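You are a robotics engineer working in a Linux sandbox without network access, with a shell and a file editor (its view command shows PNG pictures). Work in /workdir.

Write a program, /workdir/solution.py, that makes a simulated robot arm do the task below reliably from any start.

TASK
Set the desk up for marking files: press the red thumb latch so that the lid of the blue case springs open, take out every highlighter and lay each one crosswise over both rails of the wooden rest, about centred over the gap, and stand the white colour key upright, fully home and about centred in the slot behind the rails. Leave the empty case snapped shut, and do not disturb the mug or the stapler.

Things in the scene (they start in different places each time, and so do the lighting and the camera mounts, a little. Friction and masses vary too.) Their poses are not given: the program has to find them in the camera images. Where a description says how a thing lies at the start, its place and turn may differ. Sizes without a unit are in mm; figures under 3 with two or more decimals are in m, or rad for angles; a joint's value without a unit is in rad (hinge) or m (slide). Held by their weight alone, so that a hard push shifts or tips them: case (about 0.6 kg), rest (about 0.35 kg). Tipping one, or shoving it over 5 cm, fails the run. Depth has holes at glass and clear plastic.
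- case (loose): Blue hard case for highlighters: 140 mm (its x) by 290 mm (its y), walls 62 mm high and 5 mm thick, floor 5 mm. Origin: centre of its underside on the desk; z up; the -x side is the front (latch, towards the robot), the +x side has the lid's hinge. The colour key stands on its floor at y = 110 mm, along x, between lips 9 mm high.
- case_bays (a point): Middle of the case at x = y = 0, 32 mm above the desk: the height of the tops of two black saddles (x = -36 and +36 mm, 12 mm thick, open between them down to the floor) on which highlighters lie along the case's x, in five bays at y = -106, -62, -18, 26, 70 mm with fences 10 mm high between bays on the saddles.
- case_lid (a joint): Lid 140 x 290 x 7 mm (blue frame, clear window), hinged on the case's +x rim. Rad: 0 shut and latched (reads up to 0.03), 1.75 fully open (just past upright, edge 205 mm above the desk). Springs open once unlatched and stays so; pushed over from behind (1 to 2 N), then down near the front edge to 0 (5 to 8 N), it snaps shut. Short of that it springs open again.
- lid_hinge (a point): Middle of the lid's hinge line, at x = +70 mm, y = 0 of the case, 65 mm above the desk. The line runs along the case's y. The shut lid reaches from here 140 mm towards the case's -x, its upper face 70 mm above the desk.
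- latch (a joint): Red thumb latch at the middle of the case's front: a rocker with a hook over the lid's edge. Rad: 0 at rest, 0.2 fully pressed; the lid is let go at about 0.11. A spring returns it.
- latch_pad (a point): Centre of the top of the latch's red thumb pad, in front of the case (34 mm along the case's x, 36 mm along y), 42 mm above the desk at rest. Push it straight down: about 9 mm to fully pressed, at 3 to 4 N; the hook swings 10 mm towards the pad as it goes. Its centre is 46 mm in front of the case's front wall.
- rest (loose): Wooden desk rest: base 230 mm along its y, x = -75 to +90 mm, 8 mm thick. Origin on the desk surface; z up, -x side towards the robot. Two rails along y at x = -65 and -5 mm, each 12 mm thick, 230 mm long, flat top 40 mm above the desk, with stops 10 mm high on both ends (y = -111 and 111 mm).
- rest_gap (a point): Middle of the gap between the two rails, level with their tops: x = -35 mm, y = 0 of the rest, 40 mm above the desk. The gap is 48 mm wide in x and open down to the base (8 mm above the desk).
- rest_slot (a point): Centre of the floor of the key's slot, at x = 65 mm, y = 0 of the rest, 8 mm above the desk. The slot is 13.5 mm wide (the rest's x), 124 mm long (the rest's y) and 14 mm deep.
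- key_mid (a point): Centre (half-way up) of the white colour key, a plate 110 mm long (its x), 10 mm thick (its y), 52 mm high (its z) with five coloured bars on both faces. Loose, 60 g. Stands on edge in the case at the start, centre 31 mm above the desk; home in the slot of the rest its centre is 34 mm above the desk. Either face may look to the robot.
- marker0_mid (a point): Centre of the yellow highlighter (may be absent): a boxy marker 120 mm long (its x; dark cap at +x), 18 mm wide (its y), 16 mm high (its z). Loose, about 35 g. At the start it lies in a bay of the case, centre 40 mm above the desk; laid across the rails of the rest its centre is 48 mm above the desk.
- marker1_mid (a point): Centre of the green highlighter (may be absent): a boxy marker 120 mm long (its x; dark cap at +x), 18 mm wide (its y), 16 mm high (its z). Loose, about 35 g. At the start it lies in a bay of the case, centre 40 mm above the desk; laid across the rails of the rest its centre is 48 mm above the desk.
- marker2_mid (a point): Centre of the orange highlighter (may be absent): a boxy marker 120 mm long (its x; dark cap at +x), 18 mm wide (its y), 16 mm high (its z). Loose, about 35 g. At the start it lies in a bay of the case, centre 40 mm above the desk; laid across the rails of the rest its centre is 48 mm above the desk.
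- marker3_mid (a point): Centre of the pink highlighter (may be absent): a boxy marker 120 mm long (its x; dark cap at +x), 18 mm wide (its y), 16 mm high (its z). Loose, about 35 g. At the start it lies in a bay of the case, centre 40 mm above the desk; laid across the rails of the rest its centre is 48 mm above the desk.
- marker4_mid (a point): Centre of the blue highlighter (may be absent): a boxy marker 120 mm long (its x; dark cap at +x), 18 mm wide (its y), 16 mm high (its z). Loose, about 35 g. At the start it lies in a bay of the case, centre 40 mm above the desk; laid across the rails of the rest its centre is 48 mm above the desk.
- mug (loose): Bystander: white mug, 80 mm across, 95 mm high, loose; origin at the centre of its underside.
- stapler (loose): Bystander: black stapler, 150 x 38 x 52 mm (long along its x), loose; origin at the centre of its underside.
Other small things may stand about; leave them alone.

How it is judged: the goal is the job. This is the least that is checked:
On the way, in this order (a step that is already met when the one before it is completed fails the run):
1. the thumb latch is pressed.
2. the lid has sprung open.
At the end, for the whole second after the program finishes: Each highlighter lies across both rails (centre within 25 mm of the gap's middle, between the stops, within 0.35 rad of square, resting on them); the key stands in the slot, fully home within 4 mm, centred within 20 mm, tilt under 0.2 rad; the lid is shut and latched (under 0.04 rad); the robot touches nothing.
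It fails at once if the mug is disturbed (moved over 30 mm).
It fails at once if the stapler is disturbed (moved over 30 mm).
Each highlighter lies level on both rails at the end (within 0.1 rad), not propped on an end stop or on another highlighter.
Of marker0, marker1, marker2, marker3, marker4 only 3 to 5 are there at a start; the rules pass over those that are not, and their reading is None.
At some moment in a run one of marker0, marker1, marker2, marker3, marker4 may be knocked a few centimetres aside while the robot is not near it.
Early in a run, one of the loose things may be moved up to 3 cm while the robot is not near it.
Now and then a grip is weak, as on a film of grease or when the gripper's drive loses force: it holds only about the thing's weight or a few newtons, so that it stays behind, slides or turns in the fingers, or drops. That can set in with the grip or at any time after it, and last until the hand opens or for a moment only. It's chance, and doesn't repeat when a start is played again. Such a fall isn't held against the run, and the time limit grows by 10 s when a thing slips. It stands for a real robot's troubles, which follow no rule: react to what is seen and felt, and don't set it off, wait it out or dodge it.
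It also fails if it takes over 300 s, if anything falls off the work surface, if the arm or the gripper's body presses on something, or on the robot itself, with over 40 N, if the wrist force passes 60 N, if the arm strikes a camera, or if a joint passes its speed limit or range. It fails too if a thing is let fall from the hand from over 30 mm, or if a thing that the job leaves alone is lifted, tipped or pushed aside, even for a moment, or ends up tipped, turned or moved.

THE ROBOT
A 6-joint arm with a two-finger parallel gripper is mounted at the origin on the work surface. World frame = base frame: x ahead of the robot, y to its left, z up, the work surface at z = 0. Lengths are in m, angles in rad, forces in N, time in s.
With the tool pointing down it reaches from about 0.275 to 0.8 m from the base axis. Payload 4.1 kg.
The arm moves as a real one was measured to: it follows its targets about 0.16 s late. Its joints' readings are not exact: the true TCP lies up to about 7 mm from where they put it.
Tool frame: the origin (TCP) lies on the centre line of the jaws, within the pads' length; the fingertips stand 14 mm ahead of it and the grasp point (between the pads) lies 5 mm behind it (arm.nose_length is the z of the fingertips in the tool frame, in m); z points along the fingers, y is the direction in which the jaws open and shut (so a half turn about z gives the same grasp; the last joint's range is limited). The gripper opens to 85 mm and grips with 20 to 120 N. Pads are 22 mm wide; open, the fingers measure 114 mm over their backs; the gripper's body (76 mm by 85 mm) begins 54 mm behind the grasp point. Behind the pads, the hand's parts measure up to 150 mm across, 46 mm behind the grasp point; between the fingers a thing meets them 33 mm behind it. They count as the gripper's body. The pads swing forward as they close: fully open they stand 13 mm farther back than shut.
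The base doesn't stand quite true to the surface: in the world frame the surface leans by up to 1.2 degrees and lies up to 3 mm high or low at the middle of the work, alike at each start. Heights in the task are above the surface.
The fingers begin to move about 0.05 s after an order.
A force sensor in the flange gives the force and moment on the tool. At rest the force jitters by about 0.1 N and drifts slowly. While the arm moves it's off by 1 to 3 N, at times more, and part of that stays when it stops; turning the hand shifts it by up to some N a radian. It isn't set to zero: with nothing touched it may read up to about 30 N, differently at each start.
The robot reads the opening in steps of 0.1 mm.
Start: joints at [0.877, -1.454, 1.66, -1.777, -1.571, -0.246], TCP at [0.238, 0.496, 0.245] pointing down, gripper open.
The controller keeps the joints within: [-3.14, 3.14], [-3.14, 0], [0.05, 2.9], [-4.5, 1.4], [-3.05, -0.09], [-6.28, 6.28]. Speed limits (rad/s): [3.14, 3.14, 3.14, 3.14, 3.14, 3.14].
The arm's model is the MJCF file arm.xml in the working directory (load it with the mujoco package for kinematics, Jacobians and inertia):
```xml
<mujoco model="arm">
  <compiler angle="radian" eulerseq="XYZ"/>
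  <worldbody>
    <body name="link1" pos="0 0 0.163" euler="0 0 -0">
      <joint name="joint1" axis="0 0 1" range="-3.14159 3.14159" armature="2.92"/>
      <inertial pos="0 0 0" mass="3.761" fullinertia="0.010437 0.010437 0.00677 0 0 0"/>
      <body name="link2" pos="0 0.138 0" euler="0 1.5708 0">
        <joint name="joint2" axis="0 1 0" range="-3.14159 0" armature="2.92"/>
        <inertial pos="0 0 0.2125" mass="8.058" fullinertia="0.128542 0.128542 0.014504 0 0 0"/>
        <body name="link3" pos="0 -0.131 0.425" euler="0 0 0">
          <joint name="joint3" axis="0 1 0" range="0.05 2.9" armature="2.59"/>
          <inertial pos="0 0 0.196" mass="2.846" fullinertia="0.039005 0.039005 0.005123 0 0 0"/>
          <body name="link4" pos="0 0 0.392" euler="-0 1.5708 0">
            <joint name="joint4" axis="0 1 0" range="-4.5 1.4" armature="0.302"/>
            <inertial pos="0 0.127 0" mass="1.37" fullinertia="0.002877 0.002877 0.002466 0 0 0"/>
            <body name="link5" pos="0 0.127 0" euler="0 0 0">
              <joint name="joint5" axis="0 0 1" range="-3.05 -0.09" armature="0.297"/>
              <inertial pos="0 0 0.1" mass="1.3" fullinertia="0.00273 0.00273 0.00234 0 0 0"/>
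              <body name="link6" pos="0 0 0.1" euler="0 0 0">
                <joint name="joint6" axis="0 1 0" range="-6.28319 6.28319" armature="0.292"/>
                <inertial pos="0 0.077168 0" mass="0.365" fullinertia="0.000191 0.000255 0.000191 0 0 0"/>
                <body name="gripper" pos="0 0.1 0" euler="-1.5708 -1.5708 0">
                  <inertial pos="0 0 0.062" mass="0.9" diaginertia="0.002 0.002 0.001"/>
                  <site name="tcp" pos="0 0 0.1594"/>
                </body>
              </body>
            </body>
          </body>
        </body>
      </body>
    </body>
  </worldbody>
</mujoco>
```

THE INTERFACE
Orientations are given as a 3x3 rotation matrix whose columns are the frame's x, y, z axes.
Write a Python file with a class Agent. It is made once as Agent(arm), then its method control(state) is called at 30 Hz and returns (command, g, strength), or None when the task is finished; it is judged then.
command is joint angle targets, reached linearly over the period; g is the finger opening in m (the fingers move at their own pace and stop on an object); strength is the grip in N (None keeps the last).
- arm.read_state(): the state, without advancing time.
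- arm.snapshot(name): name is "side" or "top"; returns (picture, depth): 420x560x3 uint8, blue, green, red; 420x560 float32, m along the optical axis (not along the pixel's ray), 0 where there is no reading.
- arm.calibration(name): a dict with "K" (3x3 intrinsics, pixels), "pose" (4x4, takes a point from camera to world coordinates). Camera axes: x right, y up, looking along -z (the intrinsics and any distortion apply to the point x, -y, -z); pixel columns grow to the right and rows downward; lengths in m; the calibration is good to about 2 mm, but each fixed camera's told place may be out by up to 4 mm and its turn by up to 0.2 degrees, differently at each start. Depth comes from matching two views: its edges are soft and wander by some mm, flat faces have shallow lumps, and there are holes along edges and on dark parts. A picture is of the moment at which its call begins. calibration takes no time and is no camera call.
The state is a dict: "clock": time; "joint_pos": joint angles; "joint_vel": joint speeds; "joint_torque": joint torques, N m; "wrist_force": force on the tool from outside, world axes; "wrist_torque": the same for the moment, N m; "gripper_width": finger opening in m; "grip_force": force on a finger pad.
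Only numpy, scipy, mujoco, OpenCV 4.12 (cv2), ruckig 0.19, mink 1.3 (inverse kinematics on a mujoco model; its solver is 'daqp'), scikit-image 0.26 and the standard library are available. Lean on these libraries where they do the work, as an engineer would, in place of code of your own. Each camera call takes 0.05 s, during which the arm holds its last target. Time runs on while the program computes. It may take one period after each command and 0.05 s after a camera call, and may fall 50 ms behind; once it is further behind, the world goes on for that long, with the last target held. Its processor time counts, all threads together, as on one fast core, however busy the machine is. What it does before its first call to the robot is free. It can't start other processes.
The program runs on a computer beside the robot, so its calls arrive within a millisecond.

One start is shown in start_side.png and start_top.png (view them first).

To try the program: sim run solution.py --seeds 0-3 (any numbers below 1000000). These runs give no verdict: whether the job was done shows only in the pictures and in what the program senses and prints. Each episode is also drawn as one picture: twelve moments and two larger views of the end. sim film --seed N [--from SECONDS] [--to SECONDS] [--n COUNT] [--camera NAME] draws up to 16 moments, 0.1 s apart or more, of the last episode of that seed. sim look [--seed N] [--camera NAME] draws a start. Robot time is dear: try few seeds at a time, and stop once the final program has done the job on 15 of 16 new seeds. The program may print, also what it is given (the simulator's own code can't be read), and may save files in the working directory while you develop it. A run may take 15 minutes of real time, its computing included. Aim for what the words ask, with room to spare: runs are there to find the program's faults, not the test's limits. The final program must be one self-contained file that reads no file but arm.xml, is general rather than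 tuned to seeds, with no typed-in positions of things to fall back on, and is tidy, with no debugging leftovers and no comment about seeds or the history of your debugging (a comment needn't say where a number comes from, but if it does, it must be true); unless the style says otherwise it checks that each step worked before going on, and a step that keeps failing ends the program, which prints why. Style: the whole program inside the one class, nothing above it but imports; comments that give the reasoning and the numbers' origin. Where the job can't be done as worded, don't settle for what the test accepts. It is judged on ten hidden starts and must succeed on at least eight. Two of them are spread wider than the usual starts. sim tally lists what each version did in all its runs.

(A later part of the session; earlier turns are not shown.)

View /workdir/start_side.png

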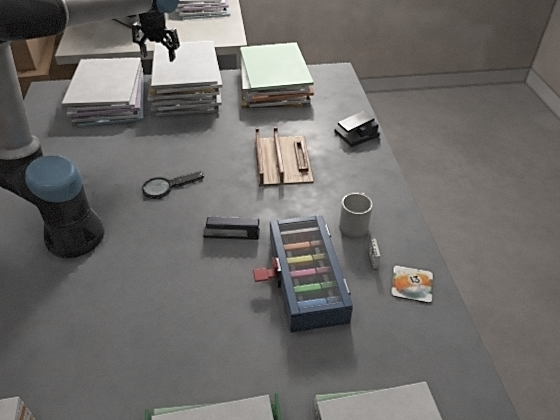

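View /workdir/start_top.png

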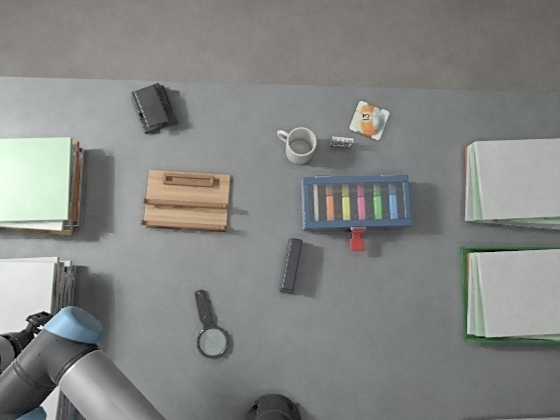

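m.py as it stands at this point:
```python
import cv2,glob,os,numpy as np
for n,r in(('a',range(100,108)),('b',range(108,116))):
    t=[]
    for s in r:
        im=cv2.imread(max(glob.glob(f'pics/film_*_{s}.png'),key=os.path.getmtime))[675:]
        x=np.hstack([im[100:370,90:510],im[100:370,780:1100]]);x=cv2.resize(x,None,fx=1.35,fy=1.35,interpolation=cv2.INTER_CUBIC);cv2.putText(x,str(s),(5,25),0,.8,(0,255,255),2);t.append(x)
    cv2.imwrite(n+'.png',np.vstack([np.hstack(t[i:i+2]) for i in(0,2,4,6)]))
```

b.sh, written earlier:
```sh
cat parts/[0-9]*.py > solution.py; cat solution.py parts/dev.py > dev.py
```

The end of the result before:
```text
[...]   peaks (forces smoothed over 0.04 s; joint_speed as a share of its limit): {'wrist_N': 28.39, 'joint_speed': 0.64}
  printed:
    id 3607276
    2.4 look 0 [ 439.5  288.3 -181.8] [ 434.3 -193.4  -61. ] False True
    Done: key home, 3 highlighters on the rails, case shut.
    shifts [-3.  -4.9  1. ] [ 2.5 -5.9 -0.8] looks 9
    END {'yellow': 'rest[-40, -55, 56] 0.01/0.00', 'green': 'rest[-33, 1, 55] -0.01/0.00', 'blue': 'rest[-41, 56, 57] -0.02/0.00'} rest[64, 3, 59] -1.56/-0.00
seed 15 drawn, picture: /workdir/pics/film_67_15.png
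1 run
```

```bash
cd /workdir; sim run solution.py --seeds 200-207 | grep -v -e drawn -e printed:
```

```bash
cd /workdir; sim run solution.py --seeds 208-215 | grep -v -e drawn -e printed:; sed -i 's/100,108/200,208/;s/108,116/208,216/' m.py; python m.py; sim tally | tail -30; grep -n -i -e seed -e debug -e 'open(' solution.py; awk 'length>100' solution.py; wc -l solution.py
```

View /workdir/a.png

View /workdir/b.png

```text
seed 200: ran (196.42 s, 3.98 s of it while the program computed)
  peaks (forces smoothed over 0.04 s; joint_speed as a share of its limit): {'wrist_N': 25.74, 'joint_speed': 0.62}
    Done: key home, 5 highlighters on the rails, case shut.
seed 201: ran (185.52 s, 4.59 s of it while the program computed)
  peaks (forces smoothed over 0.04 s; joint_speed as a share of its limit): {'wrist_N': 25.51, 'joint_speed': 0.63}
    The grip is weak, empty or caught; looking again.
    The grip is weak, empty or caught; looking again.
    Done: key home, 5 highlighters on the rails, case shut.
seed 202: ran (136.36 s, 3.06 s of it while the program computed)
  peaks (forces smoothed over 0.04 s; joint_speed as a share of its limit): {'wrist_N': 24.1, 'joint_speed': 0.63}
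    Done: key home, 3 highlighters on the rails, case shut.
seed 203: ran (134.97 s, 3.2 s of it while the program computed)
  peaks (forces smoothed over 0.04 s; joint_speed as a share of its limit): {'wrist_N': 26.69, 'joint_speed': 0.63}
    Done: key home, 3 highlighters on the rails, case shut.
seed 204: ran (156.4 s, 3.83 s of it while the program computed)
  peaks (forces smoothed over 0.04 s; joint_speed as a share of its limit): {'wrist_N': 27.2, 'joint_speed': 0.63}
    Done: key home, 4 highlighters on the rails, case shut.
seed 205: ran (181.26 s, 4.42 s of it while the program computed)
  peaks (forces smoothed over 0.04 s; joint_speed as a share of its limit): {'wrist_N': 26.72, 'joint_speed': 0.63}
    The grip is weak, empty or caught; looking again.
    Done: key home, 5 highlighters on the rails, case shut.
seed 206: ran (171.65 s, 3.82 s of it while the program computed)
  peaks (forces smoothed over 0.04 s; joint_speed as a share of its limit): {'wrist_N': 27.61, 'joint_speed': 0.63}
    Done: key home, 5 highlighters on the rails, case shut.
seed 207: ran (220.05 s, 4.22 s of it while the program computed)
  peaks (forces smoothed over 0.04 s; joint_speed as a share of its limit): {'wrist_N': 28.1, 'joint_speed': 0.64}
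    The key did not find the slot; setting it down to grip it afresh.
    Done: key home, 5 highlighters on the rails, case shut.
8 run
```

```text
seed 208: ran (170.73 s, 3.93 s of it while the program computed)
  peaks (forces smoothed over 0.04 s; joint_speed as a share of its limit): {'wrist_N': 25.74, 'joint_speed': 0.63}
    Done: key home, 5 highlighters on the rails, case shut.
seed 209: ran (176.1 s, 3.53 s of it while the program computed)
  peaks (forces smoothed over 0.04 s; joint_speed as a share of its limit): {'wrist_N': 27.76, 'joint_speed': 0.62}
    Done: key home, 4 highlighters on the rails, case shut.
seed 210: ran (145.54 s, 2.98 s of it while the program computed)
  peaks (forces smoothed over 0.04 s; joint_speed as a share of its limit): {'wrist_N': 25.8, 'joint_speed': 0.64}
    Done: key home, 3 highlighters on the rails, case shut.
seed 211: ran (138.03 s, 2.93 s of it while the program computed)
  peaks (forces smoothed over 0.04 s; joint_speed as a share of its limit): {'wrist_N': 25.04, 'joint_speed': 0.6}
    Done: key home, 3 highlighters on the rails, case shut.
seed 212: ran (178.82 s, 3.42 s of it while the program computed)
  peaks (forces smoothed over 0.04 s; joint_speed as a share of its limit): {'wrist_N': 27.83, 'joint_speed': 0.63}
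    Done: key home, 4 highlighters on the rails, case shut.
seed 213: ran (168.87 s, 3.2 s of it while the program computed)
  peaks (forces smoothed over 0.04 s; joint_speed as a share of its limit): {'wrist_N': 27.73, 'joint_speed': 0.62}
    Done: key home, 4 highlighters on the rails, case shut.
seed 214: ran (135.16 s, 2.99 s of it while the program computed)
  peaks (forces smoothed over 0.04 s; joint_speed as a share of its limit): {'wrist_N': 29.86, 'joint_speed': 0.62}
    Done: key home, 3 highlighters on the rails, case shut.
seed 215: ran (137.12 s, 3.06 s of it while the program computed)
  peaks (forces smoothed over 0.04 s; joint_speed as a share of its limit): {'wrist_N': 26.72, 'joint_speed': 0.56}
    Done: key home, 3 highlighters on the rails, case shut.
8 run
versions 1-6: 21 runs
version 7, dev2.py: 3 runs, on seeds 2-3,5; peak wrist force 12 N, highest fall 44 mm, largest shift of a thing to be left alone 0 mm
version 8, dev2.py: 2 runs, on seeds 2,5; peak wrist force 26 N, highest fall 54 mm, largest shift of a thing to be left alone 0 mm
version 9, dev2.py: 1 runs, on seeds 5; peak wrist force 27 N, highest fall 44 mm, largest shift of a thing to be left alone 0 mm
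version 10, dev.py: 6 runs, on seeds 10-15; peak wrist force 28 N, highest fall 0 mm, largest shift of a thing to be left alone 0 mm
version 11, dev3.py: 6 runs, on seeds 20-25; peak wrist force 28 N, highest fall 78 mm, largest shift of a thing to be left alone 0 mm
version 12, dev3.py: 4 runs, on seeds 24-27; peak wrist force 61 N, highest fall 50 mm, largest shift of a thing to be left alone 11 mm
version 13, dev3.py: 3 runs, on seeds 0,15,25; peak wrist force 27 N, highest fall 18 mm, largest shift of a thing to be left alone 0 mm
version 14, dev3.py: 2 runs, on seeds 0,15; peak wrist force 30 N, highest fall 13 mm, largest shift of a thing to be left alone 0 mm
version 15, dev3.py: 2 runs, on seeds 30-31; peak wrist force 29 N, highest fall 0 mm, largest shift of a thing to be left alone 0 mm
version 16, solution.py: 16 runs, on seeds 100-115; peak wrist force 28 N, highest fall 0 mm, largest shift of a thing to be left alone 0 mm
version 17, dev3.py: 1 runs, on seeds 15; peak wrist force 28 N, highest fall 0 mm, largest shift of a thing to be left alone 0 mm
version 18, solution.py as it stands: 16 runs, on seeds 200-215; peak wrist force 30 N, highest fall 2 mm, largest shift of a thing to be left alone 0 mm
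405:    def lid_is_open(self):
680:        if error is None or not self.lid_is_open() or self.has_moved(case, self.case):
1142 solution.py
```

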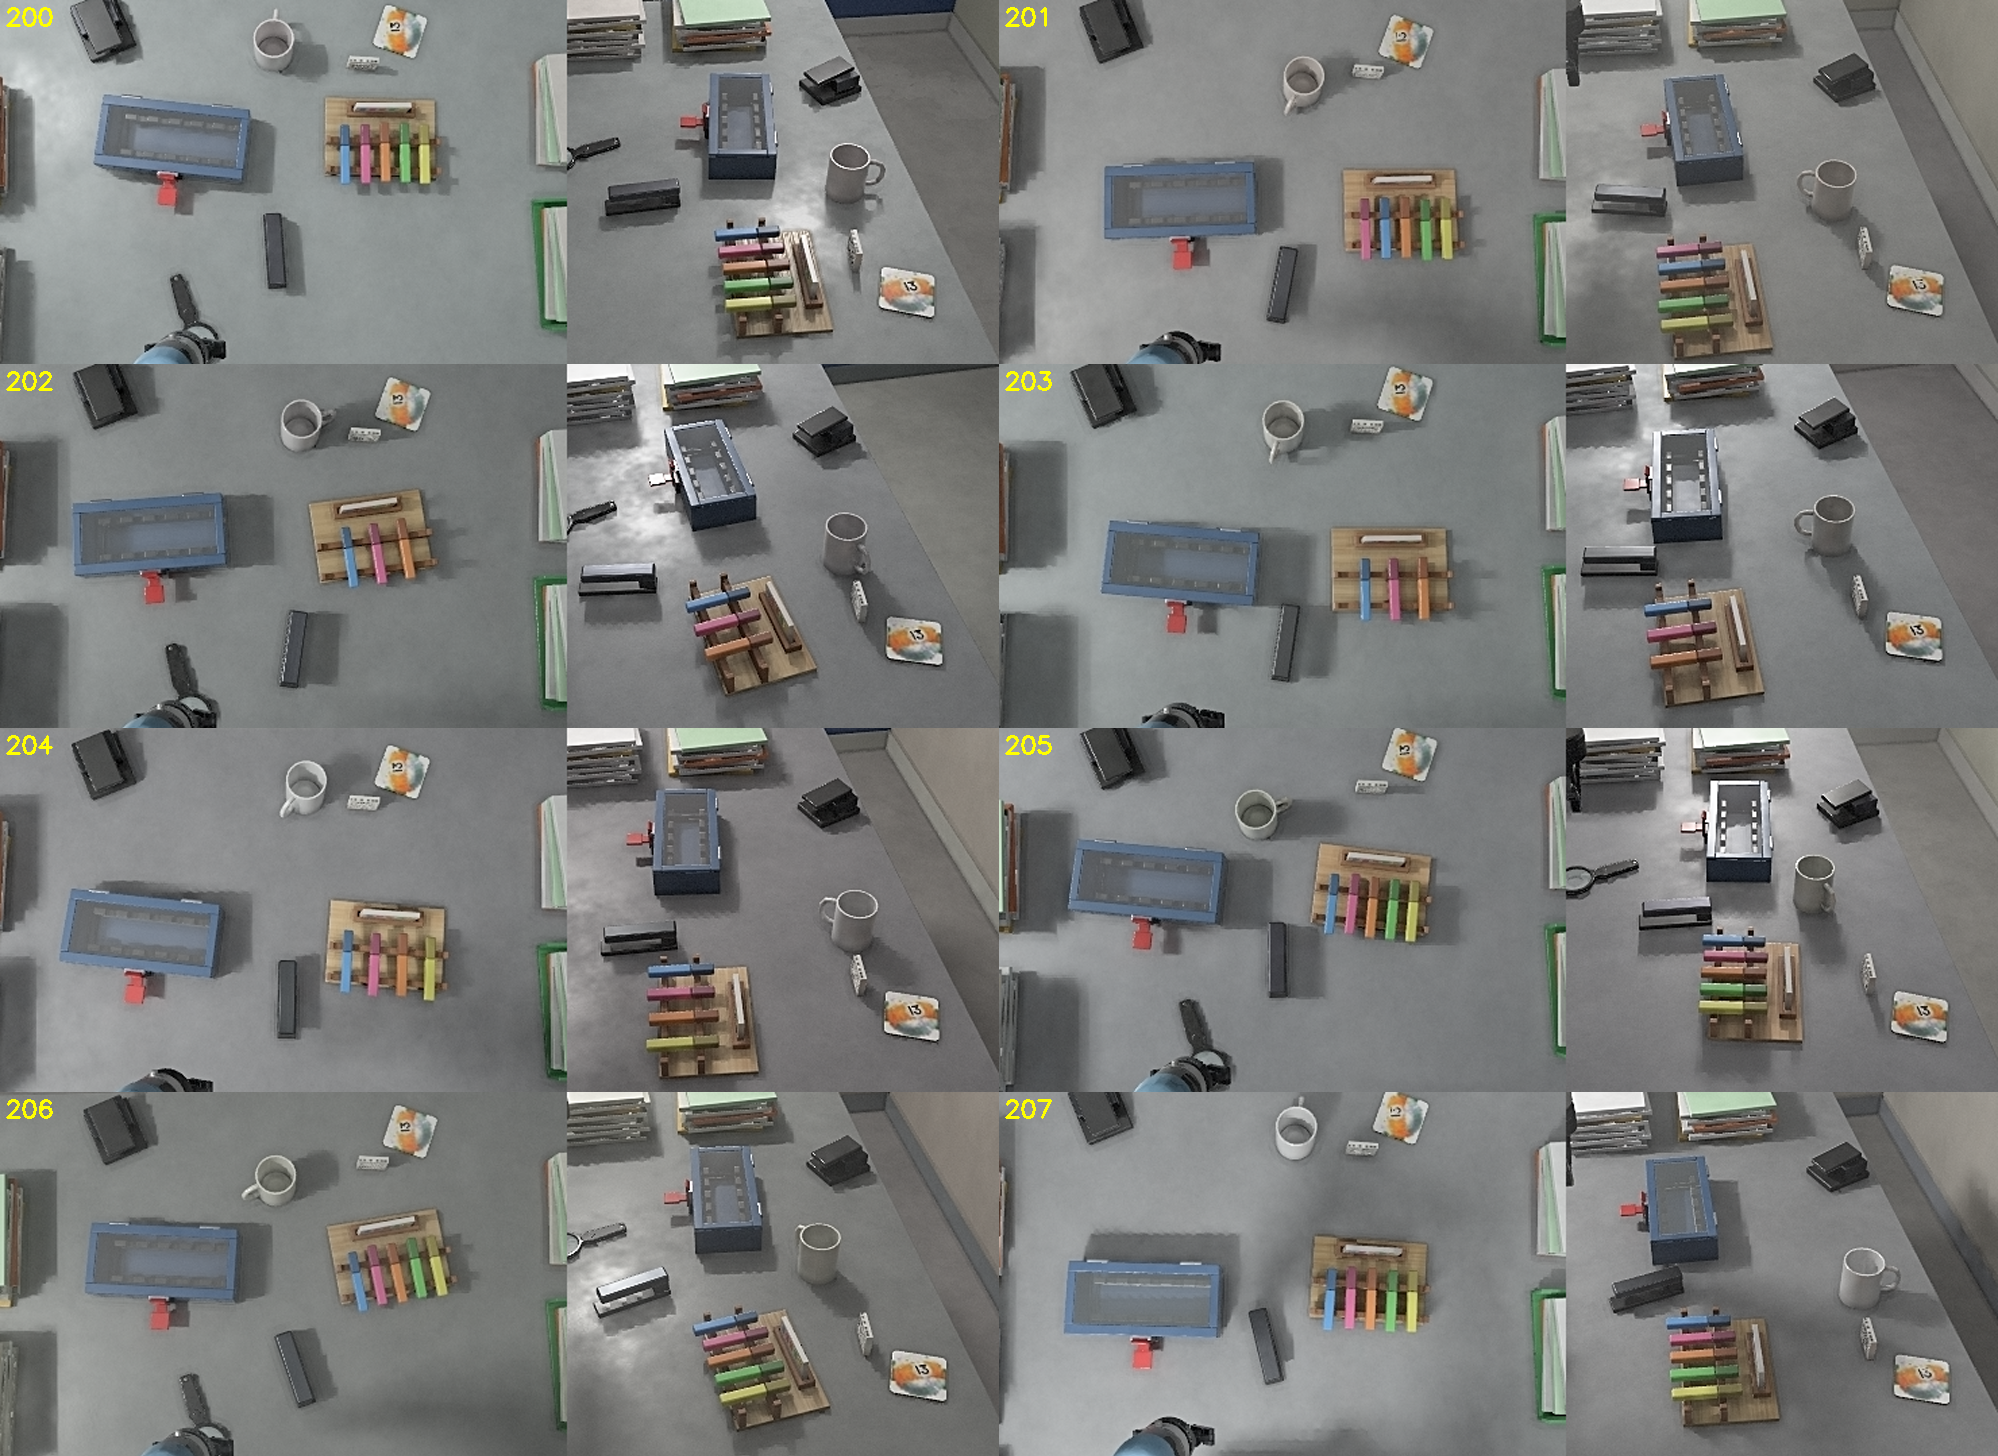

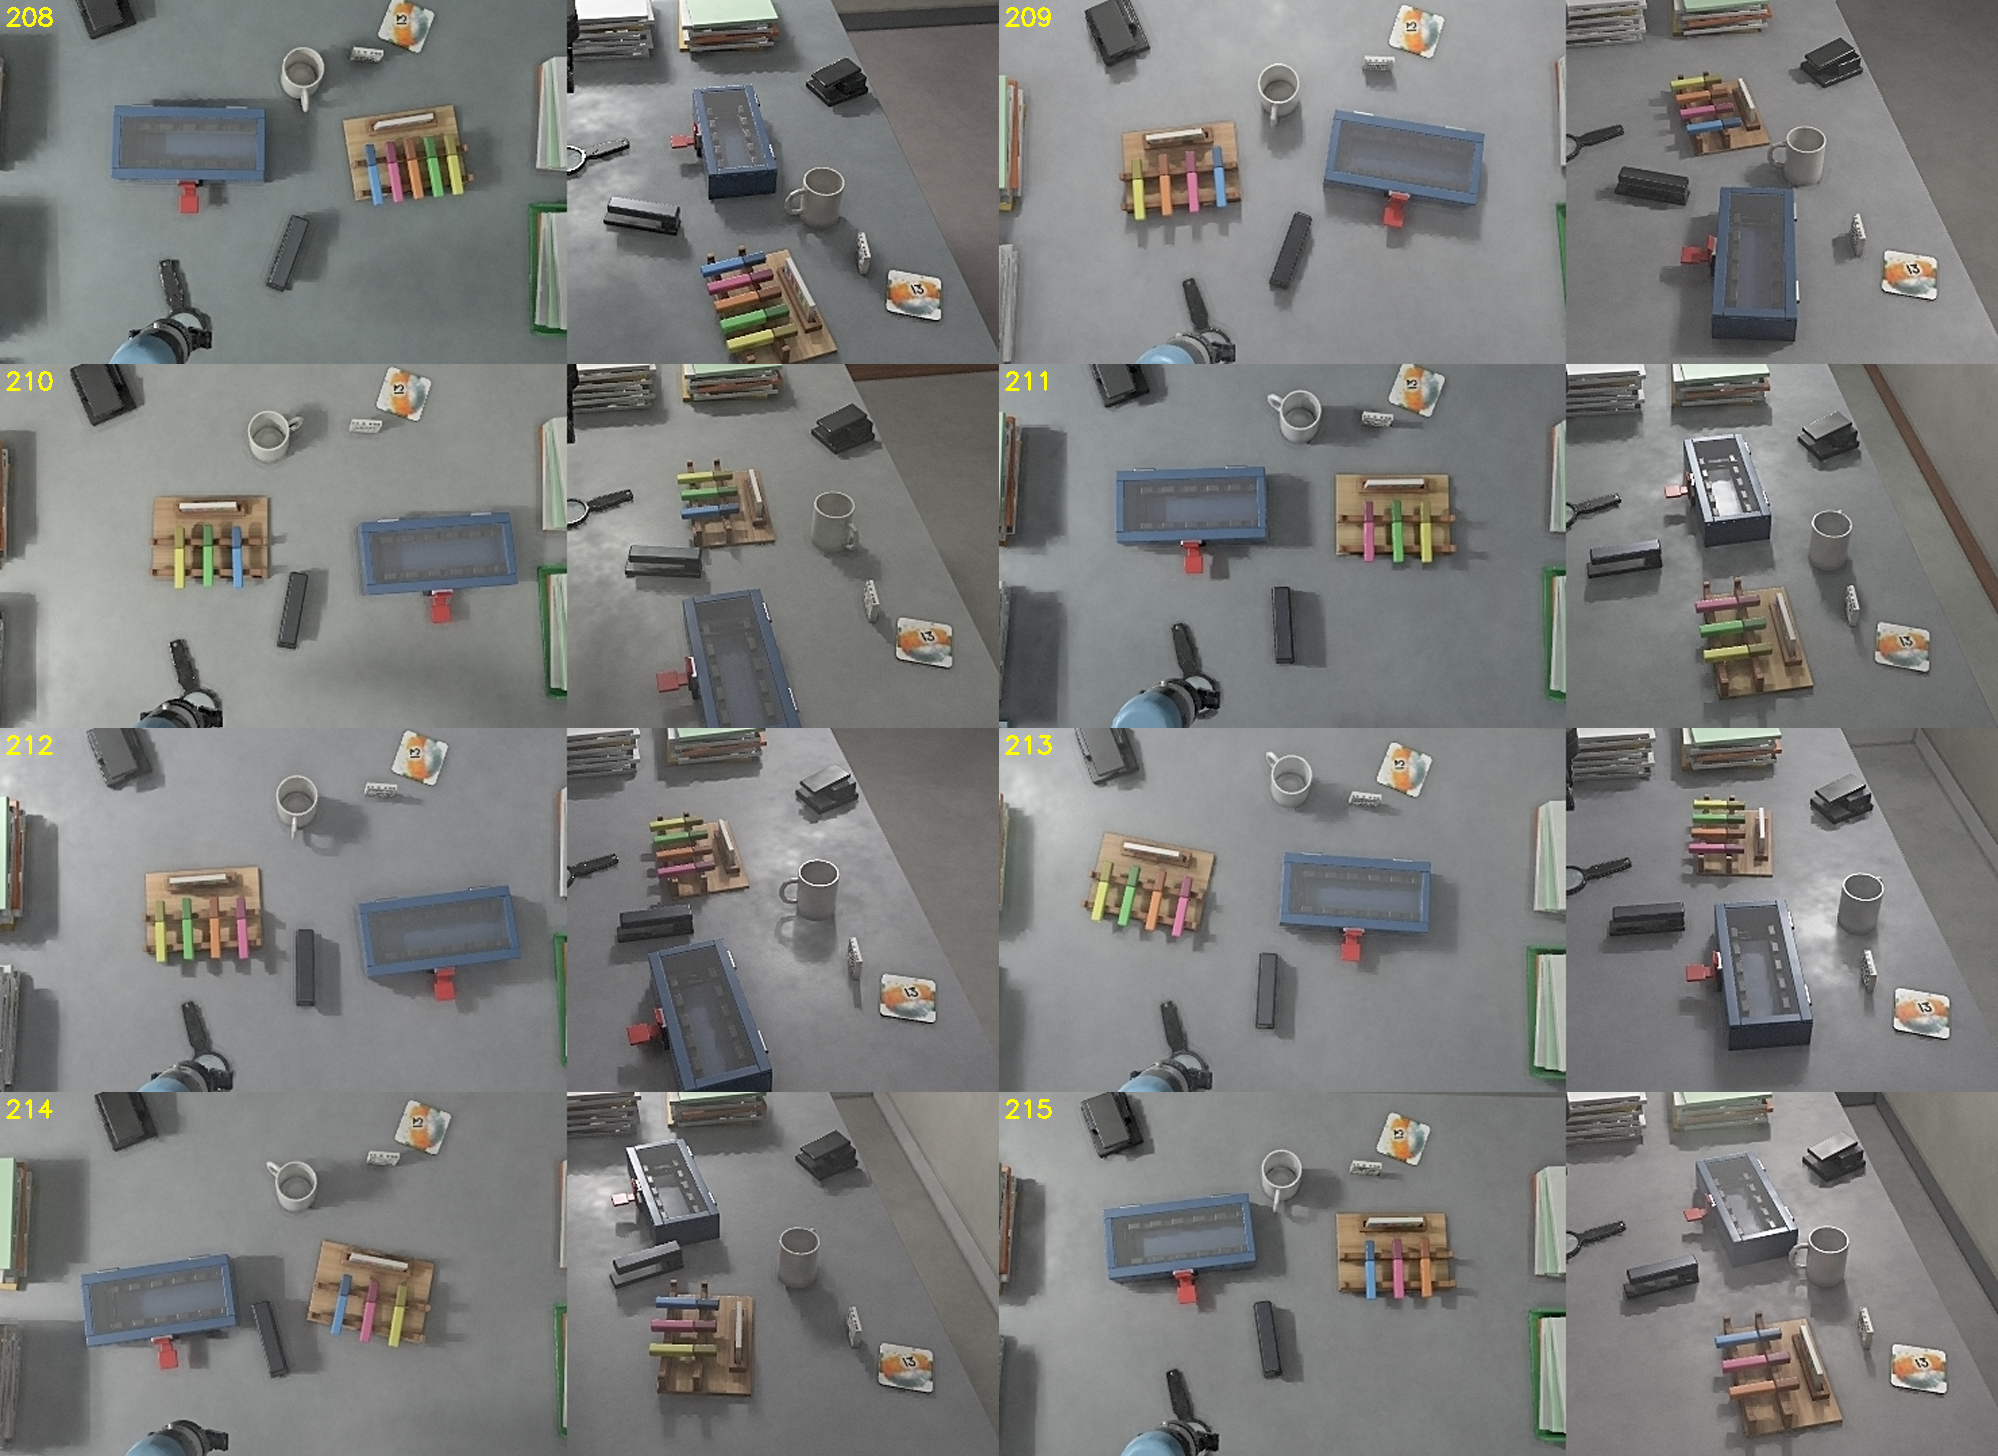

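```bash
cd /workdir; f=$(sim film --seed 207 --from 57 --to 67 --n 6 | awk '{print $2}'); python -c "
import cv2;cv2.imwrite('a.png',cv2.resize(cv2.imread('$f'),None,fx=1.6,fy=1.6,interpolation=cv2.INTER_CUBIC))"; rm -rf looks data __pycache__; mkdir dev; mv parts b.sh dev/; for p in *.py; do [ $p = solution.py ] || mv $p dev/; done; ls
```

View /workdir/a.png

```text
a.png
arm.xml
b.png
dev
pics
solution.py
start_side.png
start_top.png
```

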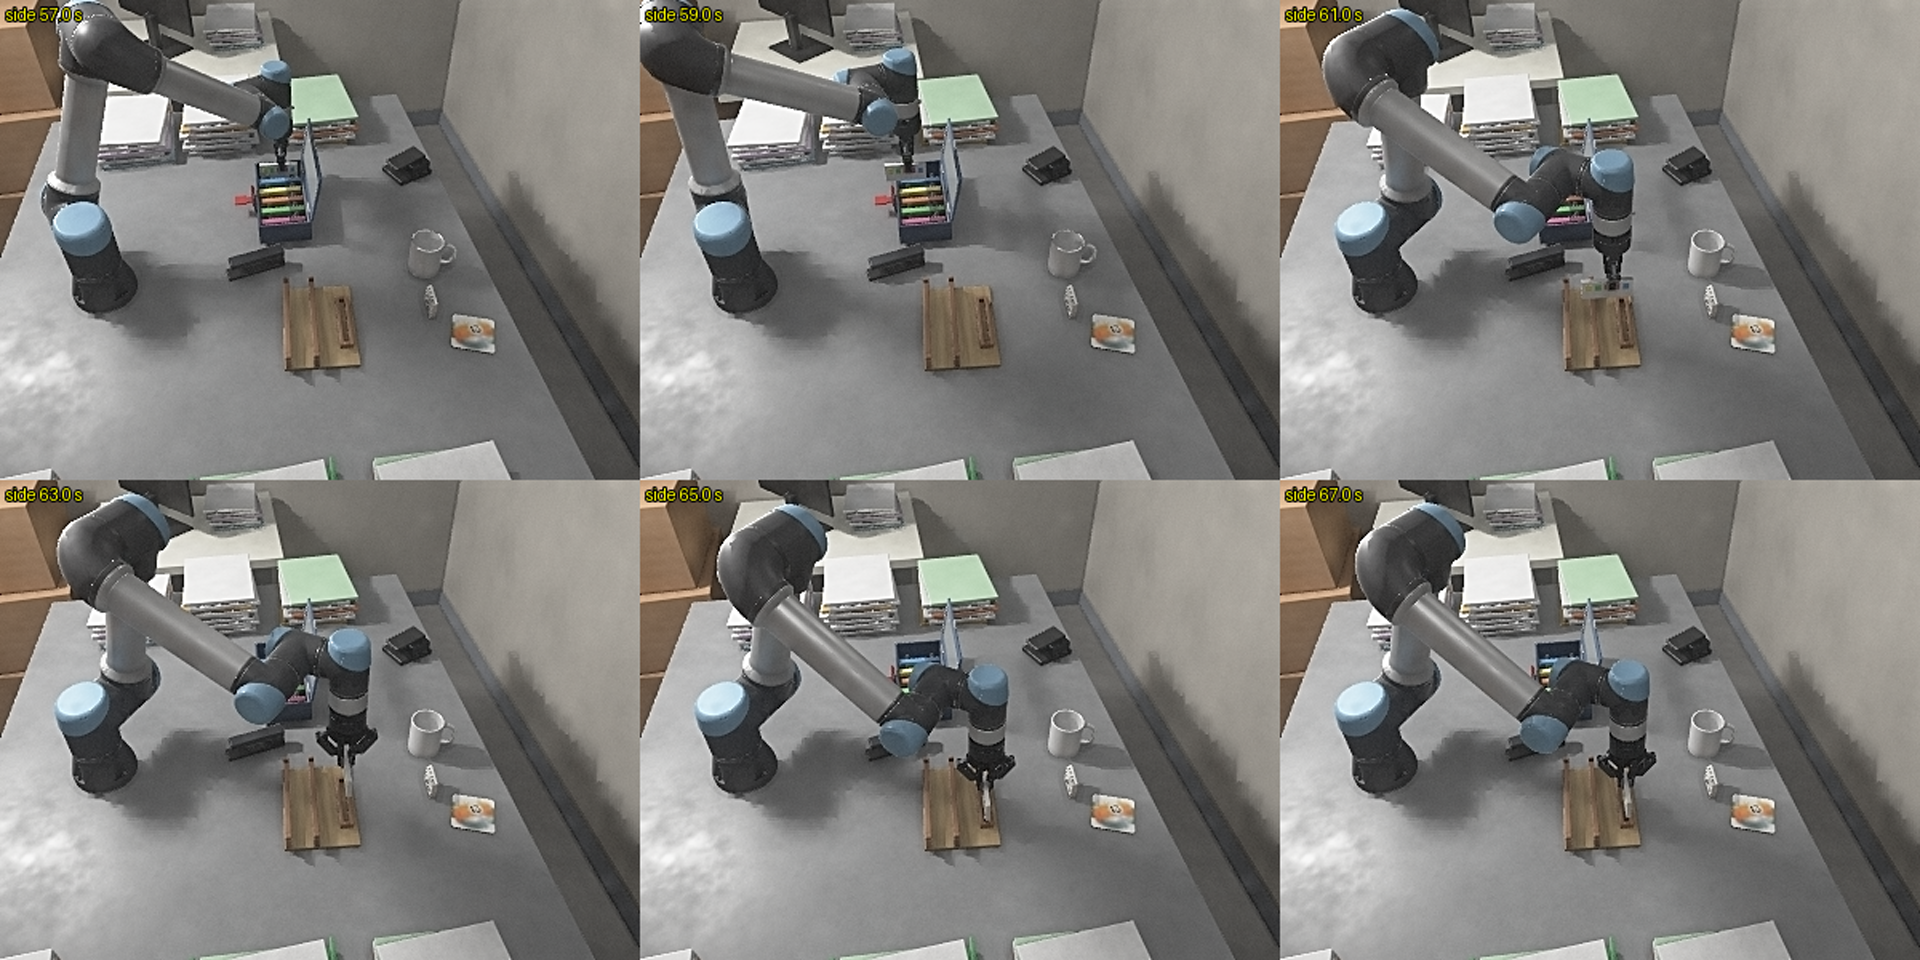

